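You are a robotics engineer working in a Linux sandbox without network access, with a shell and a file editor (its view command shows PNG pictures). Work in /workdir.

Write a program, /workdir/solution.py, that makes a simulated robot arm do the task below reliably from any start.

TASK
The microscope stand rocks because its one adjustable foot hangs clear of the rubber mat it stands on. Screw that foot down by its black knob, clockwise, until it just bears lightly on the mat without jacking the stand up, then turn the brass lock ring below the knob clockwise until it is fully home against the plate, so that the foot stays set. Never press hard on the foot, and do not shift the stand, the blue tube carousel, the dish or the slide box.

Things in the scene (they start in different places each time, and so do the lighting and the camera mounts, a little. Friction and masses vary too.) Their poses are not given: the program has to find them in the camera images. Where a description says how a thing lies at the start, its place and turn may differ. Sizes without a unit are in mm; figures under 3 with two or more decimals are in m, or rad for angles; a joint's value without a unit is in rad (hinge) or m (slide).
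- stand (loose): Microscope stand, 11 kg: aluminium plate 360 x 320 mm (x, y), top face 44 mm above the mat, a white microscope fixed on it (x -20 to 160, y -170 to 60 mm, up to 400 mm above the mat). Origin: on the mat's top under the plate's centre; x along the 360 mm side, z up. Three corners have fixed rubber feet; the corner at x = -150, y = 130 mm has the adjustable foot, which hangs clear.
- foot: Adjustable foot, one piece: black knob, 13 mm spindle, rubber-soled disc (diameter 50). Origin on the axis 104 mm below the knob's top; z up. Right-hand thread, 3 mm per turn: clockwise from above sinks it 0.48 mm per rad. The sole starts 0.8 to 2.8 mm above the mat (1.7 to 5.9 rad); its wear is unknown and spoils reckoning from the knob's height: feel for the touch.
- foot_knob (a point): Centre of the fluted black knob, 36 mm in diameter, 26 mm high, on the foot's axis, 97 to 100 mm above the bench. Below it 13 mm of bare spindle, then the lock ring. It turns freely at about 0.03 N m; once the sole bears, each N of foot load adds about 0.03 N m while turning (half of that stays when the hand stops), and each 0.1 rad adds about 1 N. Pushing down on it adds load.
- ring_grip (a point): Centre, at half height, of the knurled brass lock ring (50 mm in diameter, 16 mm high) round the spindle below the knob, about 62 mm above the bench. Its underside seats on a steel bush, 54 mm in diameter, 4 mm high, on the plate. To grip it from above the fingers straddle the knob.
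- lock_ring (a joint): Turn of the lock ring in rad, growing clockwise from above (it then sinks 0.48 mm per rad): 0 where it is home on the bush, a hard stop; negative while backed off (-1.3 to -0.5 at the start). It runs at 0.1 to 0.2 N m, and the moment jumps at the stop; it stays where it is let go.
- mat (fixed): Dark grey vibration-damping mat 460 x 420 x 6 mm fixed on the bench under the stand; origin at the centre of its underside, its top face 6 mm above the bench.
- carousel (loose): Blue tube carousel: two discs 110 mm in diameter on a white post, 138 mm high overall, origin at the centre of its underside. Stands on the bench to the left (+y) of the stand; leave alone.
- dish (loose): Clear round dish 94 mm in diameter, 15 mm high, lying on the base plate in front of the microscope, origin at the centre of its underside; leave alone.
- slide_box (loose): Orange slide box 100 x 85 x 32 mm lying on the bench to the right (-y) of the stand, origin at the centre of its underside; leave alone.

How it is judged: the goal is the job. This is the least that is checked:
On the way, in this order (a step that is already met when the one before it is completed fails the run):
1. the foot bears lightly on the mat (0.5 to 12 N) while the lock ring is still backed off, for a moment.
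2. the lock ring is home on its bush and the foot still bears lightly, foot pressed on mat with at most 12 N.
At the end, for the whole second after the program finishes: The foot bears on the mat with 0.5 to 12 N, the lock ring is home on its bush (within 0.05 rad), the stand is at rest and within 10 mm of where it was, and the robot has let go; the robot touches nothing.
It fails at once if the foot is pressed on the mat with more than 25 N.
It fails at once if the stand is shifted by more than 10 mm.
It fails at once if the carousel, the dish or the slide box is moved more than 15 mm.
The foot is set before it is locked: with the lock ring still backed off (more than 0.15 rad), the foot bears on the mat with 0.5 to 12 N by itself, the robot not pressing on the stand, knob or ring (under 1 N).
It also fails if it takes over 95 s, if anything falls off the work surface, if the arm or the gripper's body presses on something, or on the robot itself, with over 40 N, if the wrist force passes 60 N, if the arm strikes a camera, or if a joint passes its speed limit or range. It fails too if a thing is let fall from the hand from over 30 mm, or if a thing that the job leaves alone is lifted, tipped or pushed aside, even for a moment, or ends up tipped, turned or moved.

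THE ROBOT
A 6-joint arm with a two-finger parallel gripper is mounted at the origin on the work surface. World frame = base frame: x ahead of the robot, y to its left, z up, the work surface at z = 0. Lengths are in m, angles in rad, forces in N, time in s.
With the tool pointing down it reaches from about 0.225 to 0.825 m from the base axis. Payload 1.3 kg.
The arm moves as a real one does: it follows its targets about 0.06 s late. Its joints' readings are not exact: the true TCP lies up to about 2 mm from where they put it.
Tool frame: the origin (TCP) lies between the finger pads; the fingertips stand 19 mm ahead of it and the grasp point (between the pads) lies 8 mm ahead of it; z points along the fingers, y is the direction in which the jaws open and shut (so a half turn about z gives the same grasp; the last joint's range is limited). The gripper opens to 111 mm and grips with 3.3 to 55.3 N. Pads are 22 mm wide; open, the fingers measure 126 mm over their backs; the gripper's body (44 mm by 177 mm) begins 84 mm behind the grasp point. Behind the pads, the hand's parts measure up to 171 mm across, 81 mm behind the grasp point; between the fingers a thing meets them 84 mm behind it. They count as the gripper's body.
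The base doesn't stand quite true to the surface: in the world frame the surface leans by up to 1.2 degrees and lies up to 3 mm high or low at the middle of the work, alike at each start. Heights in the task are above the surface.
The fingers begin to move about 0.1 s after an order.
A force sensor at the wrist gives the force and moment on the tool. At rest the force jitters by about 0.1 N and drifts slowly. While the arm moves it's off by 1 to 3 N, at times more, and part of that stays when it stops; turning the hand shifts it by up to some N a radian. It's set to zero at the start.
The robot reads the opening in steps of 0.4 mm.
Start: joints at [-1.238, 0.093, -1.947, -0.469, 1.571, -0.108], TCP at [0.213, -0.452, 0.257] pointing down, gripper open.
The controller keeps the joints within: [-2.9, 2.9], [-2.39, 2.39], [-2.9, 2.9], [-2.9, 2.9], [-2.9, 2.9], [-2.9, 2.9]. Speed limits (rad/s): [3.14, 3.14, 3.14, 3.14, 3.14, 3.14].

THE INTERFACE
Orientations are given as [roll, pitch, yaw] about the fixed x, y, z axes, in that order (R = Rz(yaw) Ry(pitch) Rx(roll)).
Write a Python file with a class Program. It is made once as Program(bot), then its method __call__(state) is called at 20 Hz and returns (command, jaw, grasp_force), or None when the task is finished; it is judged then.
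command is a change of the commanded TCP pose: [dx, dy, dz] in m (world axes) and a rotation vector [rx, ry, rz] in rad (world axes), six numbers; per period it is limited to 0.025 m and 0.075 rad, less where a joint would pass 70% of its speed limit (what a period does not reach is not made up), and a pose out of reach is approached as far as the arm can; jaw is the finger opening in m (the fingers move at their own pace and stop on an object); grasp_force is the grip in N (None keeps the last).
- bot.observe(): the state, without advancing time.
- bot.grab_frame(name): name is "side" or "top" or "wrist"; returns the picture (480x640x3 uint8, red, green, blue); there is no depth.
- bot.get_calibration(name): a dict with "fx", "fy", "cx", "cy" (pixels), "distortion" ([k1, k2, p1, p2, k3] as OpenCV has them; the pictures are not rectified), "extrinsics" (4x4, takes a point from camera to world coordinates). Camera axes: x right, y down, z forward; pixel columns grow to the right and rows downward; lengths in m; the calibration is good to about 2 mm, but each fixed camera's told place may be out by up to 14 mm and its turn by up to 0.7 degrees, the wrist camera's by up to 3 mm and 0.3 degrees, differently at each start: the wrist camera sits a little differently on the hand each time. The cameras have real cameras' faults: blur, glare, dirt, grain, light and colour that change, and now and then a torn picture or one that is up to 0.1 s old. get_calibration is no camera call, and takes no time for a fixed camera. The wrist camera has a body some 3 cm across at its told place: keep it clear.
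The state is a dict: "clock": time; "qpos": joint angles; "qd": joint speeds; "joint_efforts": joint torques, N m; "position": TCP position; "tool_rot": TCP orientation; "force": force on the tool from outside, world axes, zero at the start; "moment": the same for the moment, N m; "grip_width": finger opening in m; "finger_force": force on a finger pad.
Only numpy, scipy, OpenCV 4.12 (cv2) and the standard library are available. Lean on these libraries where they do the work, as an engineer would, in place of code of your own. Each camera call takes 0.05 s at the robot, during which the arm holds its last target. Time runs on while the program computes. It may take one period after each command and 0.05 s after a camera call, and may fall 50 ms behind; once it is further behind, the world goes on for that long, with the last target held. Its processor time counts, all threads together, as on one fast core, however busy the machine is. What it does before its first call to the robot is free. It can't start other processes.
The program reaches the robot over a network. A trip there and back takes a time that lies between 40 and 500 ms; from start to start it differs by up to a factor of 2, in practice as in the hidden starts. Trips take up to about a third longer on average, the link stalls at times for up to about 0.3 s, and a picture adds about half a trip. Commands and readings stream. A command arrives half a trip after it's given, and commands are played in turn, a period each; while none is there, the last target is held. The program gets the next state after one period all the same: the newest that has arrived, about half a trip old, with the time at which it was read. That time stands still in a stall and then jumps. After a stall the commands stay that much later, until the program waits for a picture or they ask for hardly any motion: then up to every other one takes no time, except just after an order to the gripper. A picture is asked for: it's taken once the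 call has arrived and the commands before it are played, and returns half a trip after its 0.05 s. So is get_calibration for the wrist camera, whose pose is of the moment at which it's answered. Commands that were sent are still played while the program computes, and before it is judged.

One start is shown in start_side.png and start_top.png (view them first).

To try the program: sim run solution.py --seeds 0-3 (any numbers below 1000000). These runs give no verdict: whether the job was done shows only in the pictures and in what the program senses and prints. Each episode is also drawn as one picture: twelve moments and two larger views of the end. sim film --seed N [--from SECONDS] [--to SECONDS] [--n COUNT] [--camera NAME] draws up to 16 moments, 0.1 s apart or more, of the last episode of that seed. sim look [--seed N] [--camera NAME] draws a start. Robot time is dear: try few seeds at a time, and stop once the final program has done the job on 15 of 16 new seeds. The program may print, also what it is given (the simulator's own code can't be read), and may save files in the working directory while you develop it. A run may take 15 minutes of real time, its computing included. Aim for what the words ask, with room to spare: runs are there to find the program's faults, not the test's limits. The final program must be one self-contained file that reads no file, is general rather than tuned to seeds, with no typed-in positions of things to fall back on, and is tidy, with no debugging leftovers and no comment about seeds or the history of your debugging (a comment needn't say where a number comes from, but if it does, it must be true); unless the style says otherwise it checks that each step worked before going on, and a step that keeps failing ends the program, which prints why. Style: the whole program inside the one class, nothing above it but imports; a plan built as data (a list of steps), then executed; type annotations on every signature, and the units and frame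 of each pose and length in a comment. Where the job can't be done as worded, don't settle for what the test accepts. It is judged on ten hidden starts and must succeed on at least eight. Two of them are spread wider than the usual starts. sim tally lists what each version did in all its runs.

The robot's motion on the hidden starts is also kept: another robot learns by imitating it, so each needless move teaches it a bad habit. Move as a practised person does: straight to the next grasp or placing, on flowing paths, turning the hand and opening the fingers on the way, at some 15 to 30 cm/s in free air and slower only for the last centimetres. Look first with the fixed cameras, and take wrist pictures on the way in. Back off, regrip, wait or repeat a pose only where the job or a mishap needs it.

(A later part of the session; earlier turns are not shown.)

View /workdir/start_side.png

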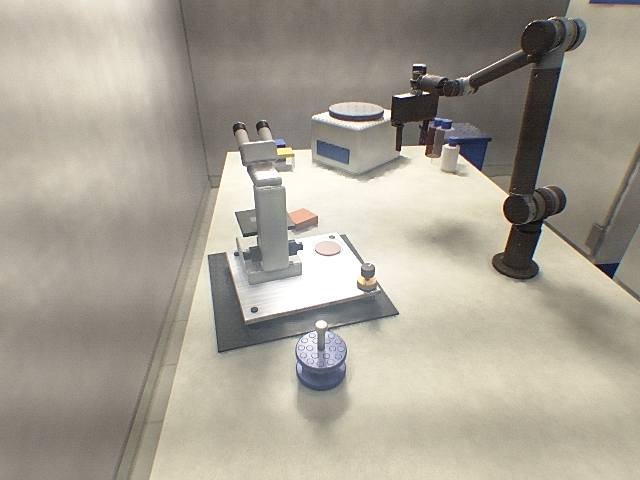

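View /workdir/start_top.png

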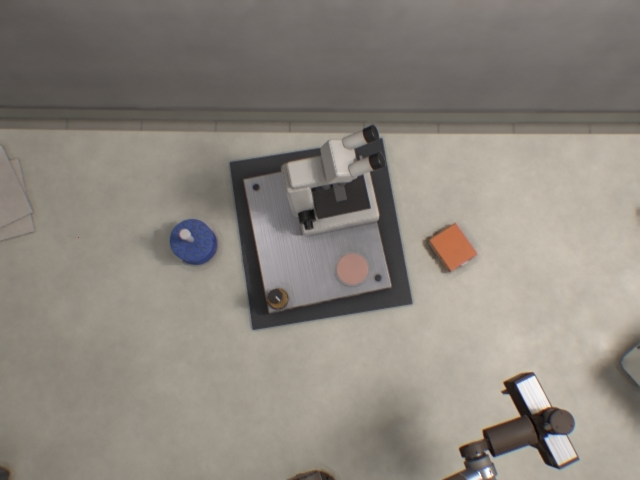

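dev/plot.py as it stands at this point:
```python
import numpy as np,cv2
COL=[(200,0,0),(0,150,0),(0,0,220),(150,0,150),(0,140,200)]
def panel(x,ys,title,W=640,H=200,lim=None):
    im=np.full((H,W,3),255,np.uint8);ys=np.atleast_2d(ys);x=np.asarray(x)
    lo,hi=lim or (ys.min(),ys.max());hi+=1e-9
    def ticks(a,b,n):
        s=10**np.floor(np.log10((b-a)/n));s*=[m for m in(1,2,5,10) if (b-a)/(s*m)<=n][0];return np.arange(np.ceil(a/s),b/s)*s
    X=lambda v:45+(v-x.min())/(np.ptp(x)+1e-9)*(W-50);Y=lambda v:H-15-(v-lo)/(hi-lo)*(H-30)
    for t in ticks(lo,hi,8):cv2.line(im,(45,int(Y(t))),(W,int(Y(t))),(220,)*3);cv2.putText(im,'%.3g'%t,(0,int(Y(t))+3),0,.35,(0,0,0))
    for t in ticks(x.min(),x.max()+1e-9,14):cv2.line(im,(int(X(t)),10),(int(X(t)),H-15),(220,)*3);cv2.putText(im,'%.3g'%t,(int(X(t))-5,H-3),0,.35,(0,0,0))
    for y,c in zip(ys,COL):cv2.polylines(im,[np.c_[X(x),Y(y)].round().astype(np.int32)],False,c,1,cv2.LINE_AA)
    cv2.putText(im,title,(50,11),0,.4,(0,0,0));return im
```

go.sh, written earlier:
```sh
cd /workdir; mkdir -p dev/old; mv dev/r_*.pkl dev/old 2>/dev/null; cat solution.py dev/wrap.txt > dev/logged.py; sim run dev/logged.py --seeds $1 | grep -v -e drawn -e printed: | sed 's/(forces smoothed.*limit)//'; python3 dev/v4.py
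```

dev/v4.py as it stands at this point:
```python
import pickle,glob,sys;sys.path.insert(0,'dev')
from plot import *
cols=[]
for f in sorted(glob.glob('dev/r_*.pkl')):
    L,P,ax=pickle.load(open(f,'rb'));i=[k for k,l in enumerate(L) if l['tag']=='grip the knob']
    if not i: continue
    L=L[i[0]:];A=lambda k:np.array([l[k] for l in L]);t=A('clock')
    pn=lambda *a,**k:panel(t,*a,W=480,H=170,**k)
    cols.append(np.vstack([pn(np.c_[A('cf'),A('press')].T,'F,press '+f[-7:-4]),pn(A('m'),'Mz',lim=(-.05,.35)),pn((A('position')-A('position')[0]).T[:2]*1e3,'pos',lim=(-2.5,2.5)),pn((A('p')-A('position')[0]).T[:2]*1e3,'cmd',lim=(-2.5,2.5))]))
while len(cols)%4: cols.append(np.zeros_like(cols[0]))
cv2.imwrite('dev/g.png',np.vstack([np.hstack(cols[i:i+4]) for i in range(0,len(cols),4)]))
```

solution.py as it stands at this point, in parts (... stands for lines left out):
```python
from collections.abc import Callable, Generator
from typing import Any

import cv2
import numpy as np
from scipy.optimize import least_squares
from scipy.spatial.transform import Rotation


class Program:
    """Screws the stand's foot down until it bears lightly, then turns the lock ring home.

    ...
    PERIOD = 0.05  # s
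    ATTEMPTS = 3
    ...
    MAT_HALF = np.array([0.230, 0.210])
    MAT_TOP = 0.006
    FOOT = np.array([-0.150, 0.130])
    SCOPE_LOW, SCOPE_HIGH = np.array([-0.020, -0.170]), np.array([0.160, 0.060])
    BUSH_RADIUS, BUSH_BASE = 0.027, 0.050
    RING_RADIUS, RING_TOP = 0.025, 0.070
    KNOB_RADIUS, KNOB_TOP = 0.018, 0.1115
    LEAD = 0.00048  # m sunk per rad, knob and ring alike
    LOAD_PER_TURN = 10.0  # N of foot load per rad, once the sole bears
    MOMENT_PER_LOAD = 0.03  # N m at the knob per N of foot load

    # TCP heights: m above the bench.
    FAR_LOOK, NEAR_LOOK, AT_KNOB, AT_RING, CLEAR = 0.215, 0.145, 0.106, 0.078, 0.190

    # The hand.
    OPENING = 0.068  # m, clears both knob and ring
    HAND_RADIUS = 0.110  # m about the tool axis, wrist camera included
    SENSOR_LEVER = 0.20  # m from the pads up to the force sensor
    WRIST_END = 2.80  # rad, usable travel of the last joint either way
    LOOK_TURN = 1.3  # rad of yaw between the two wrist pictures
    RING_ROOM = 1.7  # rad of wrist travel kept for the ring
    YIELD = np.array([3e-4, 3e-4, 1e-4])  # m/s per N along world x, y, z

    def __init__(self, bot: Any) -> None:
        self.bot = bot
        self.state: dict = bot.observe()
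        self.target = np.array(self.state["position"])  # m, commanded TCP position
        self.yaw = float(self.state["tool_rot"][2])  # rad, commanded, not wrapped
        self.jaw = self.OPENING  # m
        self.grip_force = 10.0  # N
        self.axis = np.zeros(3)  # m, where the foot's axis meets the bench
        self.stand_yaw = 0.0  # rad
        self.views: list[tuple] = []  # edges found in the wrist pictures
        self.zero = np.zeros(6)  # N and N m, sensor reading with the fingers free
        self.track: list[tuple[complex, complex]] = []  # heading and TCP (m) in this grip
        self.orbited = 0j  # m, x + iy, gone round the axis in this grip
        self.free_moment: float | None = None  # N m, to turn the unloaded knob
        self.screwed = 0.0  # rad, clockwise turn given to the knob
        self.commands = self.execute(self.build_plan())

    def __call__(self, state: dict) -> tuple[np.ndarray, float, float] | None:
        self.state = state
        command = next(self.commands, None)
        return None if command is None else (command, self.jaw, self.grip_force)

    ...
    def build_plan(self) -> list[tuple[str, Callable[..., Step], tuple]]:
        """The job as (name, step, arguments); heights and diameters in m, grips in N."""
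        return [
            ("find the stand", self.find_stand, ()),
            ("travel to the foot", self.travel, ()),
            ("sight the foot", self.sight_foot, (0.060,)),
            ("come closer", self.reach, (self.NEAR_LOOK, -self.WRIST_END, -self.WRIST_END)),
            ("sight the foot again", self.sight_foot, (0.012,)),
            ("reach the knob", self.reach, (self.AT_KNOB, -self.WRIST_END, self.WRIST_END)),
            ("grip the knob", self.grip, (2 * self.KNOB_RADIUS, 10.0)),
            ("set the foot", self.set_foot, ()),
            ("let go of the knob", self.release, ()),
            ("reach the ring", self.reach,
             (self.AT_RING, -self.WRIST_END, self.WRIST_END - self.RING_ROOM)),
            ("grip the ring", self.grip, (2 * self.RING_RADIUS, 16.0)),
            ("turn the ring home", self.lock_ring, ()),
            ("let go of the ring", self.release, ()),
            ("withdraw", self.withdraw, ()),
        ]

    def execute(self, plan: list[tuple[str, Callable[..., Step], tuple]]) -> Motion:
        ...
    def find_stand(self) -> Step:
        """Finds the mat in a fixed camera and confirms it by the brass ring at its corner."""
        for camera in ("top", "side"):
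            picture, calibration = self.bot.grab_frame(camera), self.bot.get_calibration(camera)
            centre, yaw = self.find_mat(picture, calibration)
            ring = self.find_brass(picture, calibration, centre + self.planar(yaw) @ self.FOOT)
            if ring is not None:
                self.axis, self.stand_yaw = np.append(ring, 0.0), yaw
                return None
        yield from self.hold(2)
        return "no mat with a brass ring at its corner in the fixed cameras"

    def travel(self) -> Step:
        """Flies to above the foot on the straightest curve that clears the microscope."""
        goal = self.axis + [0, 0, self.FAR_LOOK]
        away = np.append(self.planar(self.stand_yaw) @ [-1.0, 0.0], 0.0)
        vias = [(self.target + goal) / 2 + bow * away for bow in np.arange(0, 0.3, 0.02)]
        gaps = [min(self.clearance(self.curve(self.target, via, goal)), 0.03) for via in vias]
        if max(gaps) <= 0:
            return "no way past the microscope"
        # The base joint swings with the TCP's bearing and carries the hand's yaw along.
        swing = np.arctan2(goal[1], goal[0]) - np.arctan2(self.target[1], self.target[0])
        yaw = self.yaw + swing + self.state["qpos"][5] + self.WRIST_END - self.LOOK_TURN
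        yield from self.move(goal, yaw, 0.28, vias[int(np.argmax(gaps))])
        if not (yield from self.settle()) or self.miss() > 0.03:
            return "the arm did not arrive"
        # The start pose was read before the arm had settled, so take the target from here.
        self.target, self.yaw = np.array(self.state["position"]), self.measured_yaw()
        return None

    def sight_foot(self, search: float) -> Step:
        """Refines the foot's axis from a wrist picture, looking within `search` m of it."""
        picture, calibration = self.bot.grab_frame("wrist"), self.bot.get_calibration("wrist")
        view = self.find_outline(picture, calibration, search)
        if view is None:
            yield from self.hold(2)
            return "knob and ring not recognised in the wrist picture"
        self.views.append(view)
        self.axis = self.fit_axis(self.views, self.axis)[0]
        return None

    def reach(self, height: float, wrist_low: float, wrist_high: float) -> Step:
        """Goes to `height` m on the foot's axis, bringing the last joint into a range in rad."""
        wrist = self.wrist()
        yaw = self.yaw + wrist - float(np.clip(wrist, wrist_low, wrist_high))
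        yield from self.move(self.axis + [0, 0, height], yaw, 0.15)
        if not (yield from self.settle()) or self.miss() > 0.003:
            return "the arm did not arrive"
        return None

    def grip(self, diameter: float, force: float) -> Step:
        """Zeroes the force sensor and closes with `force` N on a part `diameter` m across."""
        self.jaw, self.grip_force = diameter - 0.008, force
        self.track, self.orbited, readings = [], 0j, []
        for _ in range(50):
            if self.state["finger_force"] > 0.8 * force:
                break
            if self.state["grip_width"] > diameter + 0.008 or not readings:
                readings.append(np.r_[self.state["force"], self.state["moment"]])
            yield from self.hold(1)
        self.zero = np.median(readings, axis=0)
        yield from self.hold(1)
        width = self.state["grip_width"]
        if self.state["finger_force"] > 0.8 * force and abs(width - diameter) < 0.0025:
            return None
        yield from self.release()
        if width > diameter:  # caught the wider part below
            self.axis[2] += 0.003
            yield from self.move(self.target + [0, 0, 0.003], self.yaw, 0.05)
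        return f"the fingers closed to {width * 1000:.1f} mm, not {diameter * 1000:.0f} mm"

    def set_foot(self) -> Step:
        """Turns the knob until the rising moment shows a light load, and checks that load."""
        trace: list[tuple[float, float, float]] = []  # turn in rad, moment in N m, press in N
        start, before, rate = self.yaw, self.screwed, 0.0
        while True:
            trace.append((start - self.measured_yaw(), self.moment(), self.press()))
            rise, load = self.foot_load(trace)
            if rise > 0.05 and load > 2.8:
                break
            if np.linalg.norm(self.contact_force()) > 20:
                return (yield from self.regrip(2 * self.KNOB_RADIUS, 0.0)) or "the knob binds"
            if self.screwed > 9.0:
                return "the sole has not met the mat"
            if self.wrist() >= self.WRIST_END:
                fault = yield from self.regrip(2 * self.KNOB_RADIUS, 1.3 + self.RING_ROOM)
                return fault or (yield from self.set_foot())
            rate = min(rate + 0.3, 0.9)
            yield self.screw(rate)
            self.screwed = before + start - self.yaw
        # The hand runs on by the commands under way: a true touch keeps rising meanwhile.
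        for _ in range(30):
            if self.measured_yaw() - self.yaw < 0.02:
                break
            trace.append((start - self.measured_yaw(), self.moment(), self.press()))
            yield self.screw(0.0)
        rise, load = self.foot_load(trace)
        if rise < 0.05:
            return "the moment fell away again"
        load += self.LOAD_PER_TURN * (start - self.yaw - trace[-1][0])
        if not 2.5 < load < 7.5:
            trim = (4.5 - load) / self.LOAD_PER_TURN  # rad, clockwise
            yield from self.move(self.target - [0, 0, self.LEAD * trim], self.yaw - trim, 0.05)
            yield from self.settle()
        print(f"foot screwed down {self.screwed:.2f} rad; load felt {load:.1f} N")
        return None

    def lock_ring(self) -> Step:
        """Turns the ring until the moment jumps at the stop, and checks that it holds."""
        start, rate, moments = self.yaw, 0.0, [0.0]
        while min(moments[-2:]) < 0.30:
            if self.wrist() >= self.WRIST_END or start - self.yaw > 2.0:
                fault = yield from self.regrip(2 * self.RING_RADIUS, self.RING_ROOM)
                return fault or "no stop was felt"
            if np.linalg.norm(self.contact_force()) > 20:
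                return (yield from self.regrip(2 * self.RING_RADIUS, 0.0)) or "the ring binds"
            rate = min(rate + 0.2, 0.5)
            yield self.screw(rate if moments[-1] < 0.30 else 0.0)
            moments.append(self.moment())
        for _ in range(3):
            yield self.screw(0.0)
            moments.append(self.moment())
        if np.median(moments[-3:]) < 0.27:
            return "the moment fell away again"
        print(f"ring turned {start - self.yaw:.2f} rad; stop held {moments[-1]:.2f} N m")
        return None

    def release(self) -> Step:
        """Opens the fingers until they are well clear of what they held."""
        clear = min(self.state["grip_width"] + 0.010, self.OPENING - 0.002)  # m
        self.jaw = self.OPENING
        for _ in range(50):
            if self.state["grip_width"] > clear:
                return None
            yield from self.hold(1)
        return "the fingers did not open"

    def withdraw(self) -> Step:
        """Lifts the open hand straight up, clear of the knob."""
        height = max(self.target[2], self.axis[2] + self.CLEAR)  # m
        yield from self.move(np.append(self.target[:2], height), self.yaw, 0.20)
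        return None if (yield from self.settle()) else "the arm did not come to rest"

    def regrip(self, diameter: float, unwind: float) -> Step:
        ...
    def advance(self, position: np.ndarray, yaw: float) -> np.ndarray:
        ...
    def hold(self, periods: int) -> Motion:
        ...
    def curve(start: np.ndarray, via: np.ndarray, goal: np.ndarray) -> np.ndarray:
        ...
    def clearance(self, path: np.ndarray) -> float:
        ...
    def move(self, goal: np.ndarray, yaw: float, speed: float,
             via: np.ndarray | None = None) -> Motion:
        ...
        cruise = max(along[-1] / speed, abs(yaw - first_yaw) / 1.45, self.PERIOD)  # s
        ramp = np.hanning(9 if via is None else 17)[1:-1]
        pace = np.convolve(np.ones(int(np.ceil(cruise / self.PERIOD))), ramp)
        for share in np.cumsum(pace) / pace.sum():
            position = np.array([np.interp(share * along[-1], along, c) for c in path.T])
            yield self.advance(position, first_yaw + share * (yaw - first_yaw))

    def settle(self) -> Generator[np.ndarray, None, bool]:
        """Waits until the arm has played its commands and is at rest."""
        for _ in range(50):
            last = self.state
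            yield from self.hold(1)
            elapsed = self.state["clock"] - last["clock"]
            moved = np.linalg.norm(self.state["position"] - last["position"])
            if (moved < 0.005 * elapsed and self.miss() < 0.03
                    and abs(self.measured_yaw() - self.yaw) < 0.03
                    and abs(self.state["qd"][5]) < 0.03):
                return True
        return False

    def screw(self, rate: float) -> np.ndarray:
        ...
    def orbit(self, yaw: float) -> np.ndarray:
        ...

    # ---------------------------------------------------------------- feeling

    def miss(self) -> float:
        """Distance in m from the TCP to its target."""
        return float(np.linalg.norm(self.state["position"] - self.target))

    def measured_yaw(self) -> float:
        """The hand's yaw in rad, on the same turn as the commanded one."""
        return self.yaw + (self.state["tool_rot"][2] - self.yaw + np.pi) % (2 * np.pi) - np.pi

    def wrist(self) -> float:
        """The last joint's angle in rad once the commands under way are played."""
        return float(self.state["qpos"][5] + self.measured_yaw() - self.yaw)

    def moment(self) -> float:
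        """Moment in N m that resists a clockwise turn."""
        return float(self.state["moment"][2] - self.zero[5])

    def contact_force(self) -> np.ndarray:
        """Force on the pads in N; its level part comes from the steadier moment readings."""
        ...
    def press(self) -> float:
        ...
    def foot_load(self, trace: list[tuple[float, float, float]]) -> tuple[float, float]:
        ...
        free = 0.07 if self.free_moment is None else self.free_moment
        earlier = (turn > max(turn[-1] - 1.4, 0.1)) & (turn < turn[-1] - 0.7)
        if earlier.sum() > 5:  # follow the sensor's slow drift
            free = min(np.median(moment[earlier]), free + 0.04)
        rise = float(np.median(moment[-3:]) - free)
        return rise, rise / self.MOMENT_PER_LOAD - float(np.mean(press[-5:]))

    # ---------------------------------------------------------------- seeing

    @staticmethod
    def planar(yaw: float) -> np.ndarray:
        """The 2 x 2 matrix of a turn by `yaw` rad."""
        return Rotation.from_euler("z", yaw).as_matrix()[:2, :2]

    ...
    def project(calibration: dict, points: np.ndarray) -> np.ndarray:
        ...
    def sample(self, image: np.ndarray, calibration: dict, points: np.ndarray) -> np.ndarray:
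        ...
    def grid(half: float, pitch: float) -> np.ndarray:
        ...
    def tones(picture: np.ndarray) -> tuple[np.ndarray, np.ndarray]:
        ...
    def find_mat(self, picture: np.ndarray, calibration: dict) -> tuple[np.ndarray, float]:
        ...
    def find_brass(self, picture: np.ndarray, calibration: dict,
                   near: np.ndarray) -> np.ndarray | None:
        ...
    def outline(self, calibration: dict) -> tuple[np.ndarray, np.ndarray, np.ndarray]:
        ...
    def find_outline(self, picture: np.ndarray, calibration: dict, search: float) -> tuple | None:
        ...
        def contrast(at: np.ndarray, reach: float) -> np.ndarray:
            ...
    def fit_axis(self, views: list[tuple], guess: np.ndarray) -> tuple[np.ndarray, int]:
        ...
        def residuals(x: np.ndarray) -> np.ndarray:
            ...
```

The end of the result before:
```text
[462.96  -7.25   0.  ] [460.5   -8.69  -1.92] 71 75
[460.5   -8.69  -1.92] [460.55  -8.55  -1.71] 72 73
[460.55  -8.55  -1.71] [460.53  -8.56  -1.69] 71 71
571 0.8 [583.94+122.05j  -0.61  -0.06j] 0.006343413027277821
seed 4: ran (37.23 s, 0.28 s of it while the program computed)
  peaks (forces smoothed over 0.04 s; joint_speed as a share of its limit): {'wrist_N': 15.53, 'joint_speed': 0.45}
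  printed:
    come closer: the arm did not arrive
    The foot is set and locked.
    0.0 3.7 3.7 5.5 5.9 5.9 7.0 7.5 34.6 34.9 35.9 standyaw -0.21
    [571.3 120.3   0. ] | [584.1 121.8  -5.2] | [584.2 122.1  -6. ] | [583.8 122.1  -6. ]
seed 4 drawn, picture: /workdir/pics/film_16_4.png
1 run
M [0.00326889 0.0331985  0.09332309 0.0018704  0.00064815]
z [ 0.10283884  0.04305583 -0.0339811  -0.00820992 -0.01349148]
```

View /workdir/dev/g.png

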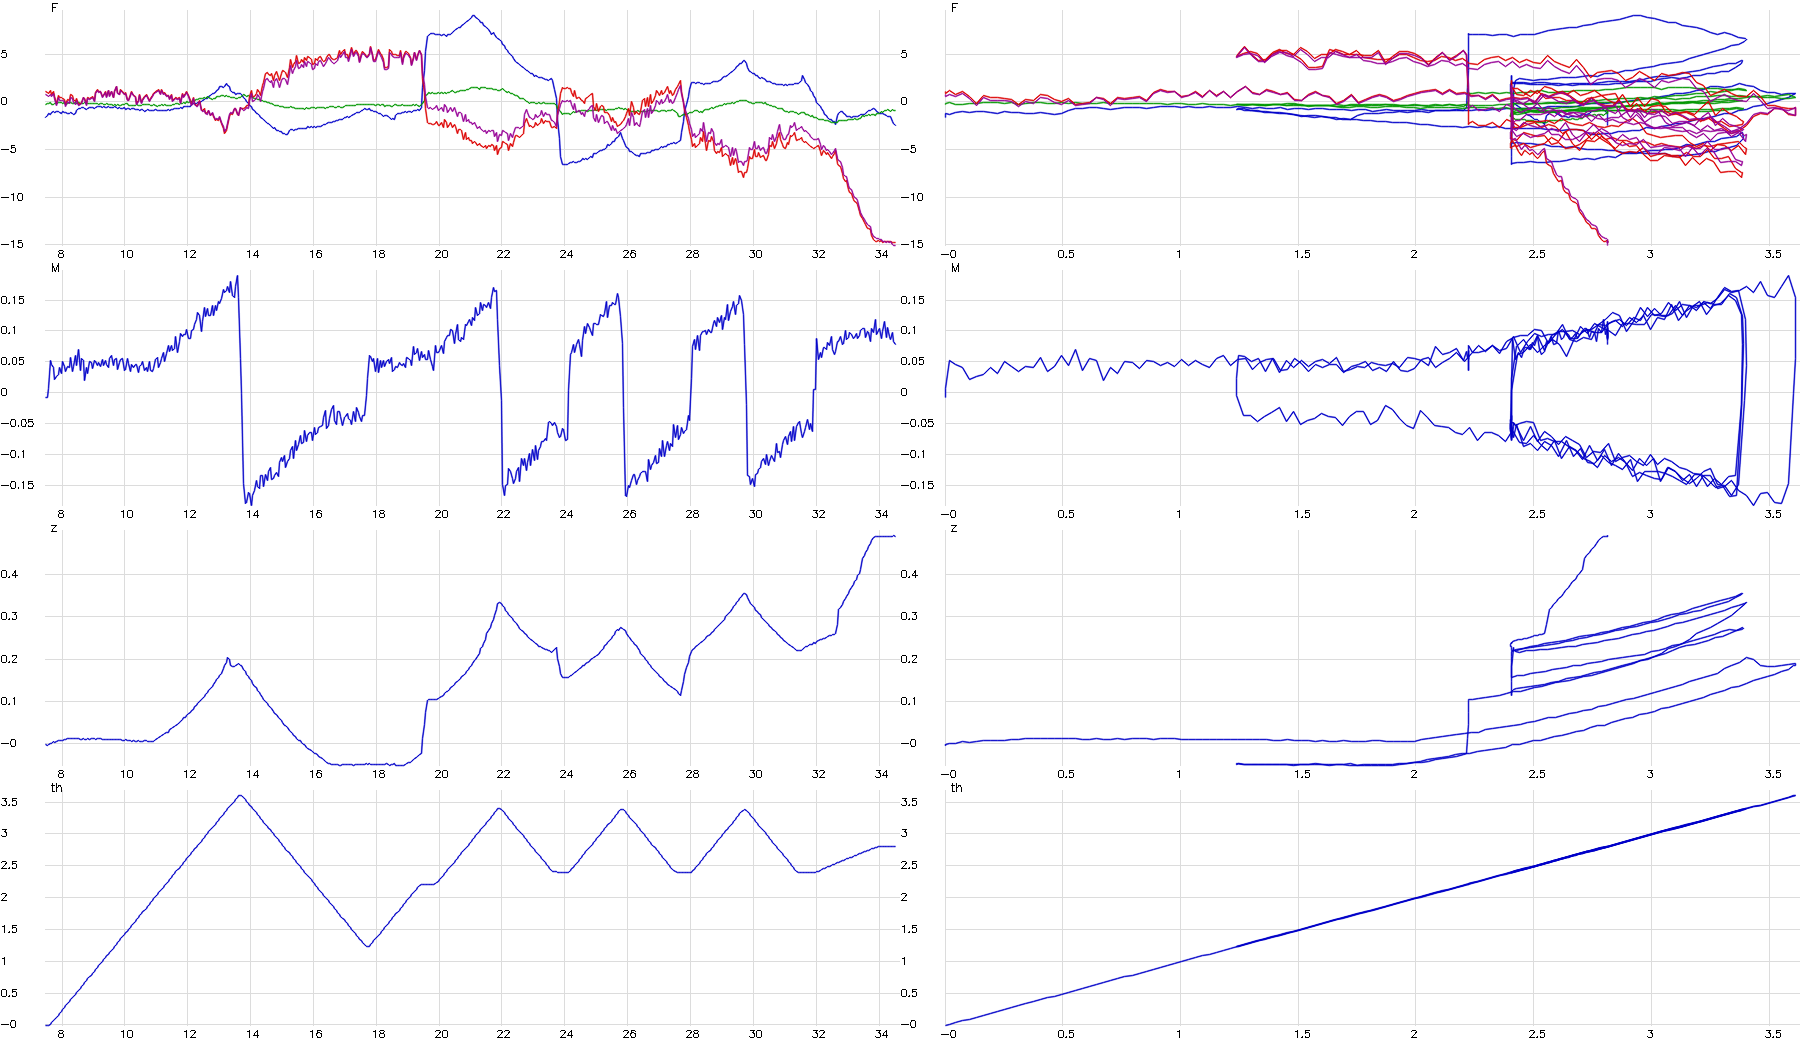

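```bash
cd /workdir; cat > dev/v8.py <<'E'
import pickle,glob,sys;sys.path.insert(0,'dev')
from plot import *
from scipy.ndimage import uniform_filter1d as U
np.set_printoptions(precision=4,suppress=True)
R=[]
for f in sorted(glob.glob('dev/a_*.pkl'))+sorted(glob.glob('dev/old/r_*.pkl')):
    L=pickle.load(open(f,'rb'))[0];A=lambda k:np.array([l[k] for l in L]);t=A('clock');y=A('tool_rot')[:,2];m=A('moment')[:,2]
    if len(L)<200: continue
    k=t<6.3;X=np.c_[np.ones(len(t)),np.cos(y),np.sin(y)];c=np.linalg.lstsq(X[k],m[k])[0];r=m-X@c
    print(f,c,r[k].std(),[round(np.corrcoef(r[k][:-j],r[k][j:])[0,1],2) for j in(1,2,4)])
    R.append(np.hstack([panel(t,[m,X@c],'Mz',W=900,lim=(-.05,.12)),panel(t,U(r,7),'res',W=900,lim=(-.03,.1))]))
cv2.imwrite('dev/g.png',np.vstack(R))
E
python3 dev/v8.py
```

View /workdir/dev/g.png

```text
dev/a_1799214137611.pkl [ 0.0162 -0.0015  0.0206] 0.009509024957847225 [np.float64(0.09), np.float64(-0.06), np.float64(-0.09)]
dev/a_1799214137685.pkl [0.0091 0.0014 0.0175] 0.009745261653808419 [np.float64(0.04), np.float64(-0.01), np.float64(0.09)]
dev/a_1799214137715.pkl [ 0.0023 -0.004   0.0051] 0.00825945027794029 [np.float64(-0.11), np.float64(0.15), np.float64(-0.03)]
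dev/old/r_1799214594_571.pkl [ 0.0112 -0.0039  0.0141] 0.008616942290430788 [np.float64(0.21), np.float64(0.06), np.float64(-0.11)]
dev/old/r_1799214596_526.pkl [ 0.0052 -0.0071 -0.0006] 0.007814761399344755 [np.float64(0.11), np.float64(-0.12), np.float64(-0.01)]
dev/old/r_1799214601_477.pkl [0.0164 0.0009 0.0169] 0.009718285958841137 [np.float64(0.23), np.float64(0.12), np.float64(-0.01)]
```

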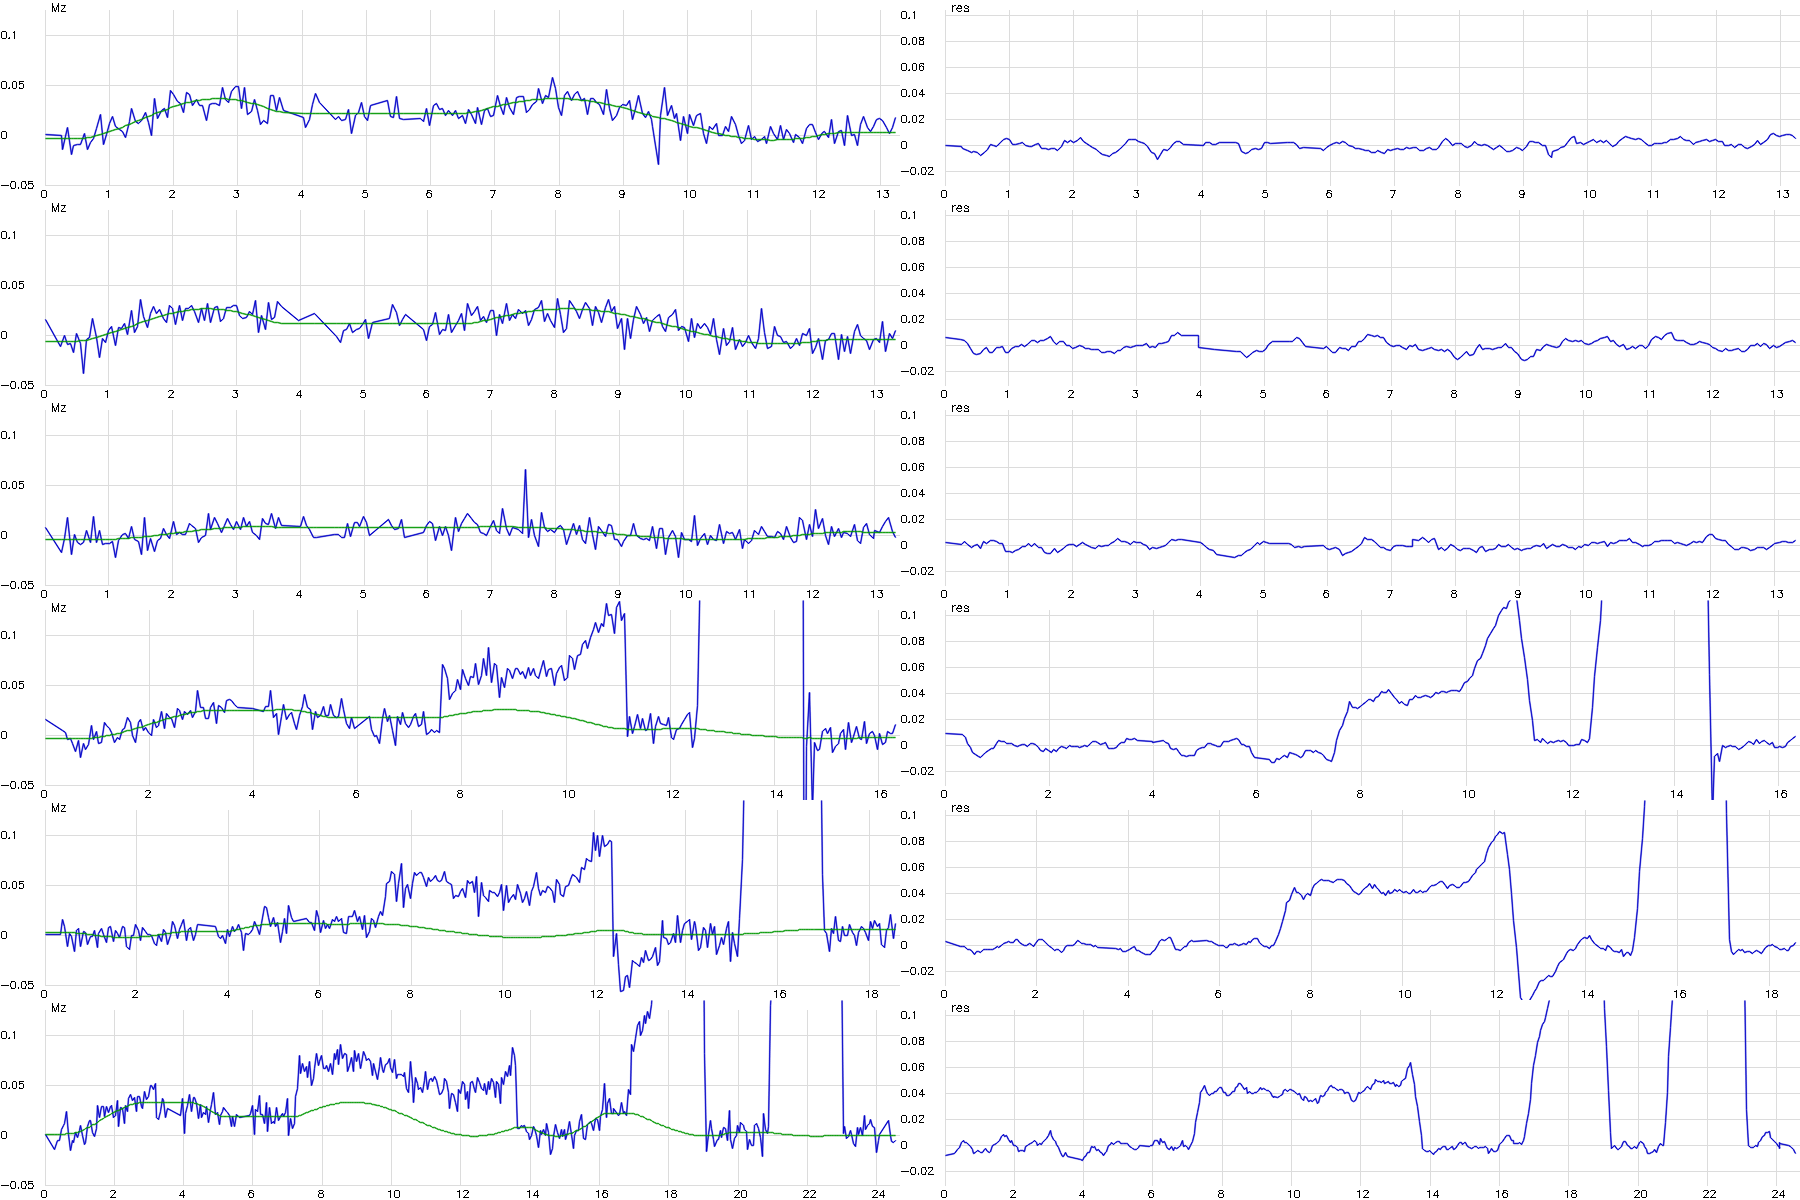

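```bash
cd /workdir; python3 - <<'E'
s=open('solution.py').read()
def cut(a,b,new):
    global s
    i=s.index(a);j=s.index(b,i);s=s[:i]+new+s[j:]
def rep(a,b):
    global s
    assert s.count(a)==1,a; s=s.replace(a,b)
rep("from scipy.optimize","from scipy.ndimage import median_filter\nfrom scipy.optimize")
cut("    LOAD_PER_TURN","\n    # TCP heights",'''    # Turn past the first touch in rad, least, wanted and most; each 0.1 rad loads about 1 N.
    SET_LEAST, SET_TURN, SET_MOST = 0.35, 0.55, 0.80
    STOP_MOMENT = 0.30  # N m, well above the ring's running moment
''')
rep("    YIELD = np.array([3e-4, 3e-4, 1e-4])","    FORCE_LIMIT = 20.0  # N, beyond which the hand gives up a move or a turn\n    YIELD = np.array([3e-4, 3e-4, 1.5e-4])")
cut("        self.zero = np.zeros(6)","        self.commands =",'''        self.free_states: list[dict] = []  # readings from the way in
        self.drift: np.ndarray | None = None  # N m, moment offset over (1, cos yaw, sin yaw)
        self.zero_lift = 0.0  # N, vertical force reading just before the grip
        self.track: list[tuple[complex, complex]] = []  # heading and TCP (m) in this grip
        self.orbited = 0j  # m, x + iy, gone round the axis in this grip
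        self.screwed = 0.0  # rad, clockwise turn given to the knob
        self.trace: list[tuple[float, float]] = []  # knob's turn in rad and moment in N m
''')
rep('''        self.state = state
''','''        self.state = state
        if self.drift is None:
            self.free_states.append(state)
''')
rep("(self.AT_KNOB, -self.WRIST_END, self.WRIST_END)","(self.AT_KNOB, -self.WRIST_END)")
rep("(self.NEAR_LOOK, -self.WRIST_END, -self.WRIST_END)","(self.NEAR_LOOK, -self.WRIST_END, 0.008)")
rep("(self.AT_KNOB, -self.WRIST_END)","(self.AT_KNOB, -self.WRIST_END, 0.002)")
rep('''self.reach,
             (self.AT_RING, -self.WRIST_END, self.WRIST_END - self.RING_ROOM)),''','''self.reach, (self.AT_RING, self.WRIST_END - self.RING_ROOM, 0.002)),''')
rep('''            ("grip the knob", self.grip, (2 * self.KNOB_RADIUS, 10.0)),''','''            ("zero the sensor", self.learn_drift, ()),
            ("grip the knob", self.grip, (2 * self.KNOB_RADIUS, 12.0)),''')
rep("heights and diameters in m, grips in N.","lengths in m, wrist angles in rad, grips in N.")
rep("if not (yield from self.settle()) or self.miss() > 0.03:","if not (yield from self.settle(0.03)):")
rep('''            yield from self.hold(2)
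            return "knob and ring not''','''            yield from self.move(self.target, self.yaw - 0.3, 0.05)  # a different background
            yield from self.settle(0.008)
            return "knob and ring not''')
cut("    def reach(","        self.jaw, self.grip_force = diameter",'''    def reach(self, height: float, wrist_most: float, tolerance: float) -> Step:
        """Goes to `height` m on the axis, unwinding the last joint to `wrist_most` rad or less."""
        start = self.target
        yaw = self.yaw + max(self.wrist() - wrist_most, 0.0)
        for command in self.move(self.axis + [0, 0, height], yaw, 0.15):
            yield command
            if np.linalg.norm(self.state["force"]) > self.FORCE_LIMIT:
                yield from self.move(start, self.yaw, 0.15)
                return "the hand met something"
        return None if (yield from self.settle(tolerance)) else "the arm did not arrive"

    def learn_drift(self) -> Step:
        """Fits how the moment readings moved with the hand's yaw on the way in."""
        yaws = np.unwrap([state["tool_rot"][2] for state in self.free_states])
        if np.ptp(yaws) < 2.0:
            return "the hand has not turned far enough"
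        basis = np.c_[np.ones_like(yaws), np.cos(yaws), np.sin(yaws)]
        self.drift = np.linalg.lstsq(basis, [state["moment"] for state in self.free_states])[0]
        yield from ()
        return None

    def grip(self, diameter: float, force: float) -> Step:
        """Closes with `force` N on a part `diameter` m across, and checks the width."""
''')
rep('readings.append(np.r_[self.state["force"], self.state["moment"]])','readings.append(self.state["force"][2])')
rep("self.zero = np.median(readings, axis=0)","self.zero_lift = float(np.median(readings))")
cut("    def set_foot(","    def release(",'''    def set_foot(self) -> Step:
        """Turns the knob until the moment starts to climb, and on to a light load from there."""
        start, before, rate = self.yaw, self.screwed, 0.0
        while True:
            turned = start - self.measured_yaw()
            if turned > 0.1 and (not self.trace or before + turned > self.trace[-1][0] + 0.008):
                self.trace.append((before + turned, self.moment()[2]))
            touch = self.find_touch()
            past = -np.inf if touch is None else self.screwed - touch  # rad
            left = min(self.SET_TURN - past, self.WRIST_END - self.wrist())  # rad
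            if left < 0.03 and self.measured_yaw() - self.yaw < 0.03:
                if past > self.SET_LEAST:
                    break
                fault = yield from self.regrip(2 * self.KNOB_RADIUS, 1.3 + self.RING_ROOM)
                return fault or (yield from self.set_foot())
            if np.linalg.norm(self.contact_force()) > self.FORCE_LIMIT:
                return (yield from self.regrip(2 * self.KNOB_RADIUS, 0.0)) or "the knob binds"
            if self.screwed > 8.0 and touch is None:
                return "the sole has not met the mat"
            rate = min(rate + 0.25, 0.85, 0.2 + 4 * left) if left >= 0.03 else 0.0
            yield self.screw(rate)
            self.screwed = before + start - self.yaw
        if past > self.SET_MOST:
            goal = self.yaw + past - self.SET_TURN
            while self.yaw < goal:
                yield self.screw(-0.5)
            past = self.SET_TURN
        print(f"sole touched after {touch:.2f} rad; foot set {past:.2f} rad past that")
        return None

    def lock_ring(self) -> Step:
        """Turns the ring until the moment jumps at the stop, and checks that it holds."""
        start, rate, moments = self.yaw, 0.0, [0.0]
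        while min(moments[-4:]) < self.STOP_MOMENT:
            if self.wrist() >= self.WRIST_END or start - self.yaw > 2.0:
                fault = yield from self.regrip(2 * self.RING_RADIUS, self.RING_ROOM)
                return fault or "no stop was felt"
            if np.linalg.norm(self.contact_force()) > self.FORCE_LIMIT:
                return (yield from self.regrip(2 * self.RING_RADIUS, 0.0)) or "the ring binds"
            rate = min(rate + 0.2, 0.55) if moments[-1] < self.STOP_MOMENT else 0.0
            clock = self.state["clock"]
            yield self.screw(rate)
            if self.state["clock"] > clock:
                moments.append(self.moment()[2])
        print(f"ring home after {start - self.measured_yaw():.2f} rad, at {moments[-1]:.2f} N m")
        return None

''')
rep('''return None if (yield from self.settle()) else "the arm did not come to rest"''','''return None if (yield from self.settle(0.03)) else "the arm did not come to rest"''')
rep('''        yield from self.settle()
        return (yield''','''        yield from self.settle(0.002)
        return (yield''')
rep('''settle(self) -> Generator[np.ndarray, None, bool]:
        """Waits until the arm has played its commands and is at rest."""''','''settle(self, tolerance: float) -> Generator[np.ndarray, None, bool]:
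        """Waits until the arm is at rest within `tolerance` m of its target."""''')
rep('''            if (moved < 0.005 * elapsed and self.miss() < 0.03
''','''            if (moved < 0.005 * elapsed
                    and np.linalg.norm(self.state["position"] - self.target) < tolerance
''')
cut("    def miss(","    def measured_yaw","")
cut("    def moment(","    # ---------------------------------------------------------------- seeing",'''    def moment(self) -> np.ndarray:
        """Moment on the tool in N m, less the drift; its z part resists a clockwise turn."""
        yaw = self.state["tool_rot"][2]
        return self.state["moment"] - np.array([1.0, np.cos(yaw), np.sin(yaw)]) @ self.drift

    def contact_force(self) -> np.ndarray:
        """Force on the pads in N; its level part comes from the steadier moment readings."""
        mx, my, _ = self.moment()
        return np.array([-my / self.SENSOR_LEVER, mx / self.SENSOR_LEVER,
                         self.state["force"][2] - self.zero_lift])

    def find_touch(self) -> float | None:
        """The knob's turn in rad at which the sole met the mat, once that is plain.

        The moment is level while the foot hangs clear and climbs steadily afterwards, so
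        the touch is the knee of the level-then-rising line that fits best. The knee does
        not depend on the sole's friction, as a threshold on the moment would.
        """
        if len(self.trace) < 15:
            return None
        turn, moment = np.array(self.trace[-70:]).T
        local = median_filter(moment, size=5, mode="mirror")
        moment = np.clip(moment, local - 0.02, local + 0.02)  # tames single spikes
        knees = turn[5:-5]
        ramps = np.maximum(turn - knees[:, None], 0.0)
        ramps -= ramps.mean(axis=1, keepdims=True)
        size = np.linalg.norm(ramps, axis=1)
        match = ramps @ moment / size
        best = int(match.argmax())
        slope = match[best] / size[best]  # N m per rad
        rise = slope * (turn[-1] - knees[best])  # N m
        return float(knees[best]) if slope > 0.03 and rise > 0.025 else None

''')
open('solution.py','w').write(s)
w=open('dev/wrap.txt').read()
w=w.replace("cf=s.contact_force(),press=s.press(),m=s.moment()","cf=s.contact_force() if s.drift is not None else np.zeros(3),m=s.moment()[2] if s.drift is not None else 0,sc=s.screwed,touch=s.find_touch() if s.tag=='set the foot' else None")
open('dev/wrap.txt','w').write(w)
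E
cat > dev/v4.py <<'E'
import pickle,glob,sys;sys.path.insert(0,'dev')
from plot import *
cols=[]
for f in sorted(glob.glob('dev/r_*.pkl')):
    L0,P,ax=pickle.load(open(f,'rb'));i=[k for k,l in enumerate(L0) if l['tag']=='grip the knob']
    if not i: continue
    L=L0[i[0]:];A=lambda k:np.array([l[k] for l in L]);t=A('clock')
    pn=lambda *a,**k:panel(t,*a,W=480,H=150,**k)
    c=[pn(A('cf').T,'F '+f[-7:-4]),pn(A('m'),'Mz',lim=(-.05,.35))]
    L=[l for l in L if l['tag']=='set the foot' and l['finger_force']>8];th=A('sc')-(A('my')-A('yaw'));k=L[-1]['touch'] or 0
    z=A('position')[:,2]*1e3+.48*th;m=th>th[-1]-2.5
    c+=[panel(th[m]-k,A('m')[m],'M vs turn past touch',W=480,H=150,lim=(0,.13)),panel(th[m]-k,(z-z[m][0])[m],'z',W=480,H=120)]
    cols.append(np.vstack(c))
    T=[l['touch'] is not None for l in L];print(f[-7:-4],'flips',np.abs(np.diff(np.array(T,int))).sum(),'end past %.2f'%(th[-1]-k),'slope %.3f'%np.polyfit(th[th>k],A('m')[th>k],1)[0],'free %.3f'%np.median(A('m')[th<k]),'ringw %.1f'%(1e3*np.median([l['grip_width'] for l in L0 if l['tag']=='turn the ring home'] or [0])))
while len(cols)%4: cols.append(np.zeros_like(cols[0]))
cv2.imwrite('dev/g.png',np.vstack([np.hstack(cols[i:i+4]) for i in range(0,len(cols),4)]))
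E
bash dev/go.sh 0-3
```

View /workdir/dev/g.png

```text
seed 0: ran (24.82 s, 0.24 s of it while the program computed)
  peaks : {'wrist_N': 5.85, 'joint_speed': 0.66}
    sole touched after 5.18 rad; foot set 0.64 rad past that
    ring home after 0.85 rad, at 0.90 N m
    The foot is set and locked.
    0.0 3.5 3.5 5.6 5.6 6.6 6.6 7.1 18.1 18.5 19.3 19.7 21.5 21.8 23.4 standyaw 0.31
    [477.2 120.3   0. ] | [469.4 119.6  -3.1] | [469.  121.8  -3.1] | [468.7 121.7  -3.1] | [469.  121.5  -3.1]
seed 1: ran (20.09 s, 0.24 s of it while the program computed)
  peaks : {'wrist_N': 10.02, 'joint_speed': 0.56}
    sole touched after 4.02 rad; foot set 0.52 rad past that
    ring home after 1.01 rad, at 0.82 N m
    The foot is set and locked.
    0.0 3.8 3.8 5.8 5.8 6.8 6.8 7.3 12.8 13.1 14.3 14.7 16.8 17.1 18.7 standyaw 0.42
    [371.1 234.8   0. ] | [380.3 214.6  -0.5] | [381.6 216.   -2.3] | [381.3 216.2  -2.3] | [381.6 216.3  -2.3]
seed 2: ran (18.48 s, 0.24 s of it while the program computed)
  peaks : {'wrist_N': 14.5, 'joint_speed': 0.65}
    sole touched after 3.27 rad; foot set 0.71 rad past that
    ring home after 0.68 rad, at 0.81 N m
    The foot is set and locked.
    0.0 3.3 3.3 5.4 5.4 6.8 6.8 7.3 12.2 12.5 13.3 13.8 15.3 15.6 17.1 standyaw -0.63
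    [526.1  29.3   0. ] | [512.   24.2  -3.6] | [512.   26.5  -4.6] | [511.   26.6  -4.6] | [511.6  26.6  -4.6]
seed 3: ran (17.54 s, 0.28 s of it while the program computed)
  peaks : {'wrist_N': 9.83, 'joint_speed': 0.72}
    sole touched after 2.34 rad; foot set 0.54 rad past that
    ring home after 1.17 rad, at 0.84 N m
    The foot is set and locked.
    0.0 3.1 3.1 5.2 5.2 6.2 6.2 6.7 10.4 10.7 11.5 11.9 14.3 14.6 16.2 standyaw 0.26
    [460.5 -22.3   0. ] | [460.5  -8.6  -1.7] | [461.   -8.5  -2.8] | [460.2  -8.3  -2.8] | [460.4  -8.4  -2.8]
4 run
460 flips 3 end past 0.51 slope 0.044 free 0.046 ringw 49.4
526 flips 1 end past 0.67 slope 0.033 free 0.047 ringw 49.4
371 flips 1 end past 0.49 slope 0.048 free 0.042 ringw 49.4
477 flips 1 end past 0.59 slope 0.035 free 0.043 ringw 49.4
```

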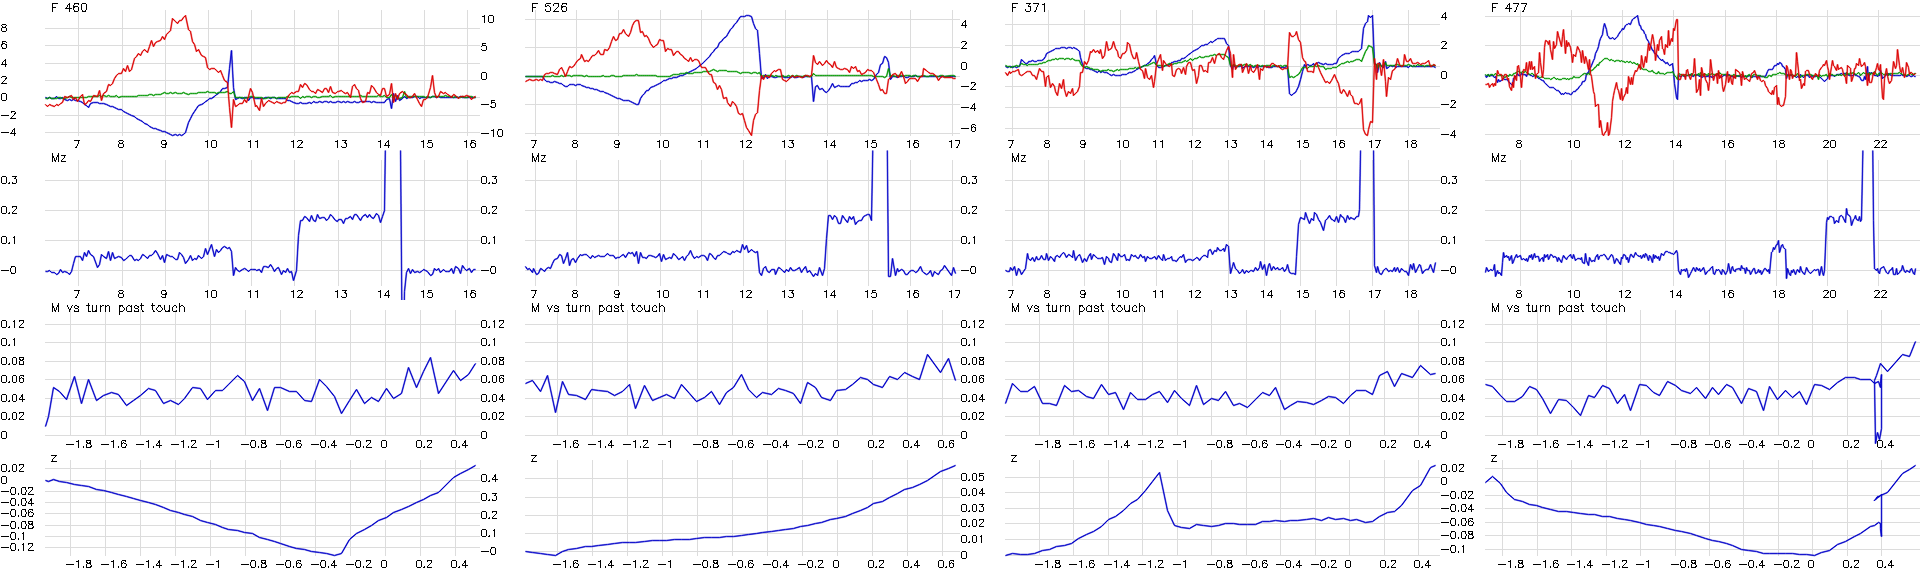

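```bash
cd /workdir; cat > dev/v9.py <<'E'
import pickle,glob,sys;sys.path.insert(0,'dev')
from plot import *
cols=[]
for f in sorted(glob.glob('dev/r_*.pkl'))[:4]:
    L0,P,ax=pickle.load(open(f,'rb'));i=[k for k,l in enumerate(L0) if l['tag']=='grip the knob'][0];j=[k for k,l in enumerate(L0) if l['tag']=='let go of the knob'][0]
    L=L0[i-3:min(j,i+140)];A=lambda k:np.array([l[k] for l in L]);t=A('clock')
    pn=lambda *a,**k:panel(t,*a,W=480,H=200,**k);pos=A('position');q=A('qpos');e=A('joint_efforts');p=A('p')
    cols.append(np.vstack([pn(A('cf').T,'F '+f[-7:-4]),pn((pos-pos[14]).T*1e3,'pos'),pn((pos[:]-np.r_[p[:3],p[:-3]]).T*1e3,'meas-cmd'),pn((q-q[14]).T[:5]*1e3,'q'),pn((e-e[14]).T[:5],'eff')]))
cv2.imwrite('dev/g.png',np.hstack(cols))
E
python3 dev/v9.py
```

View /workdir/dev/g.png

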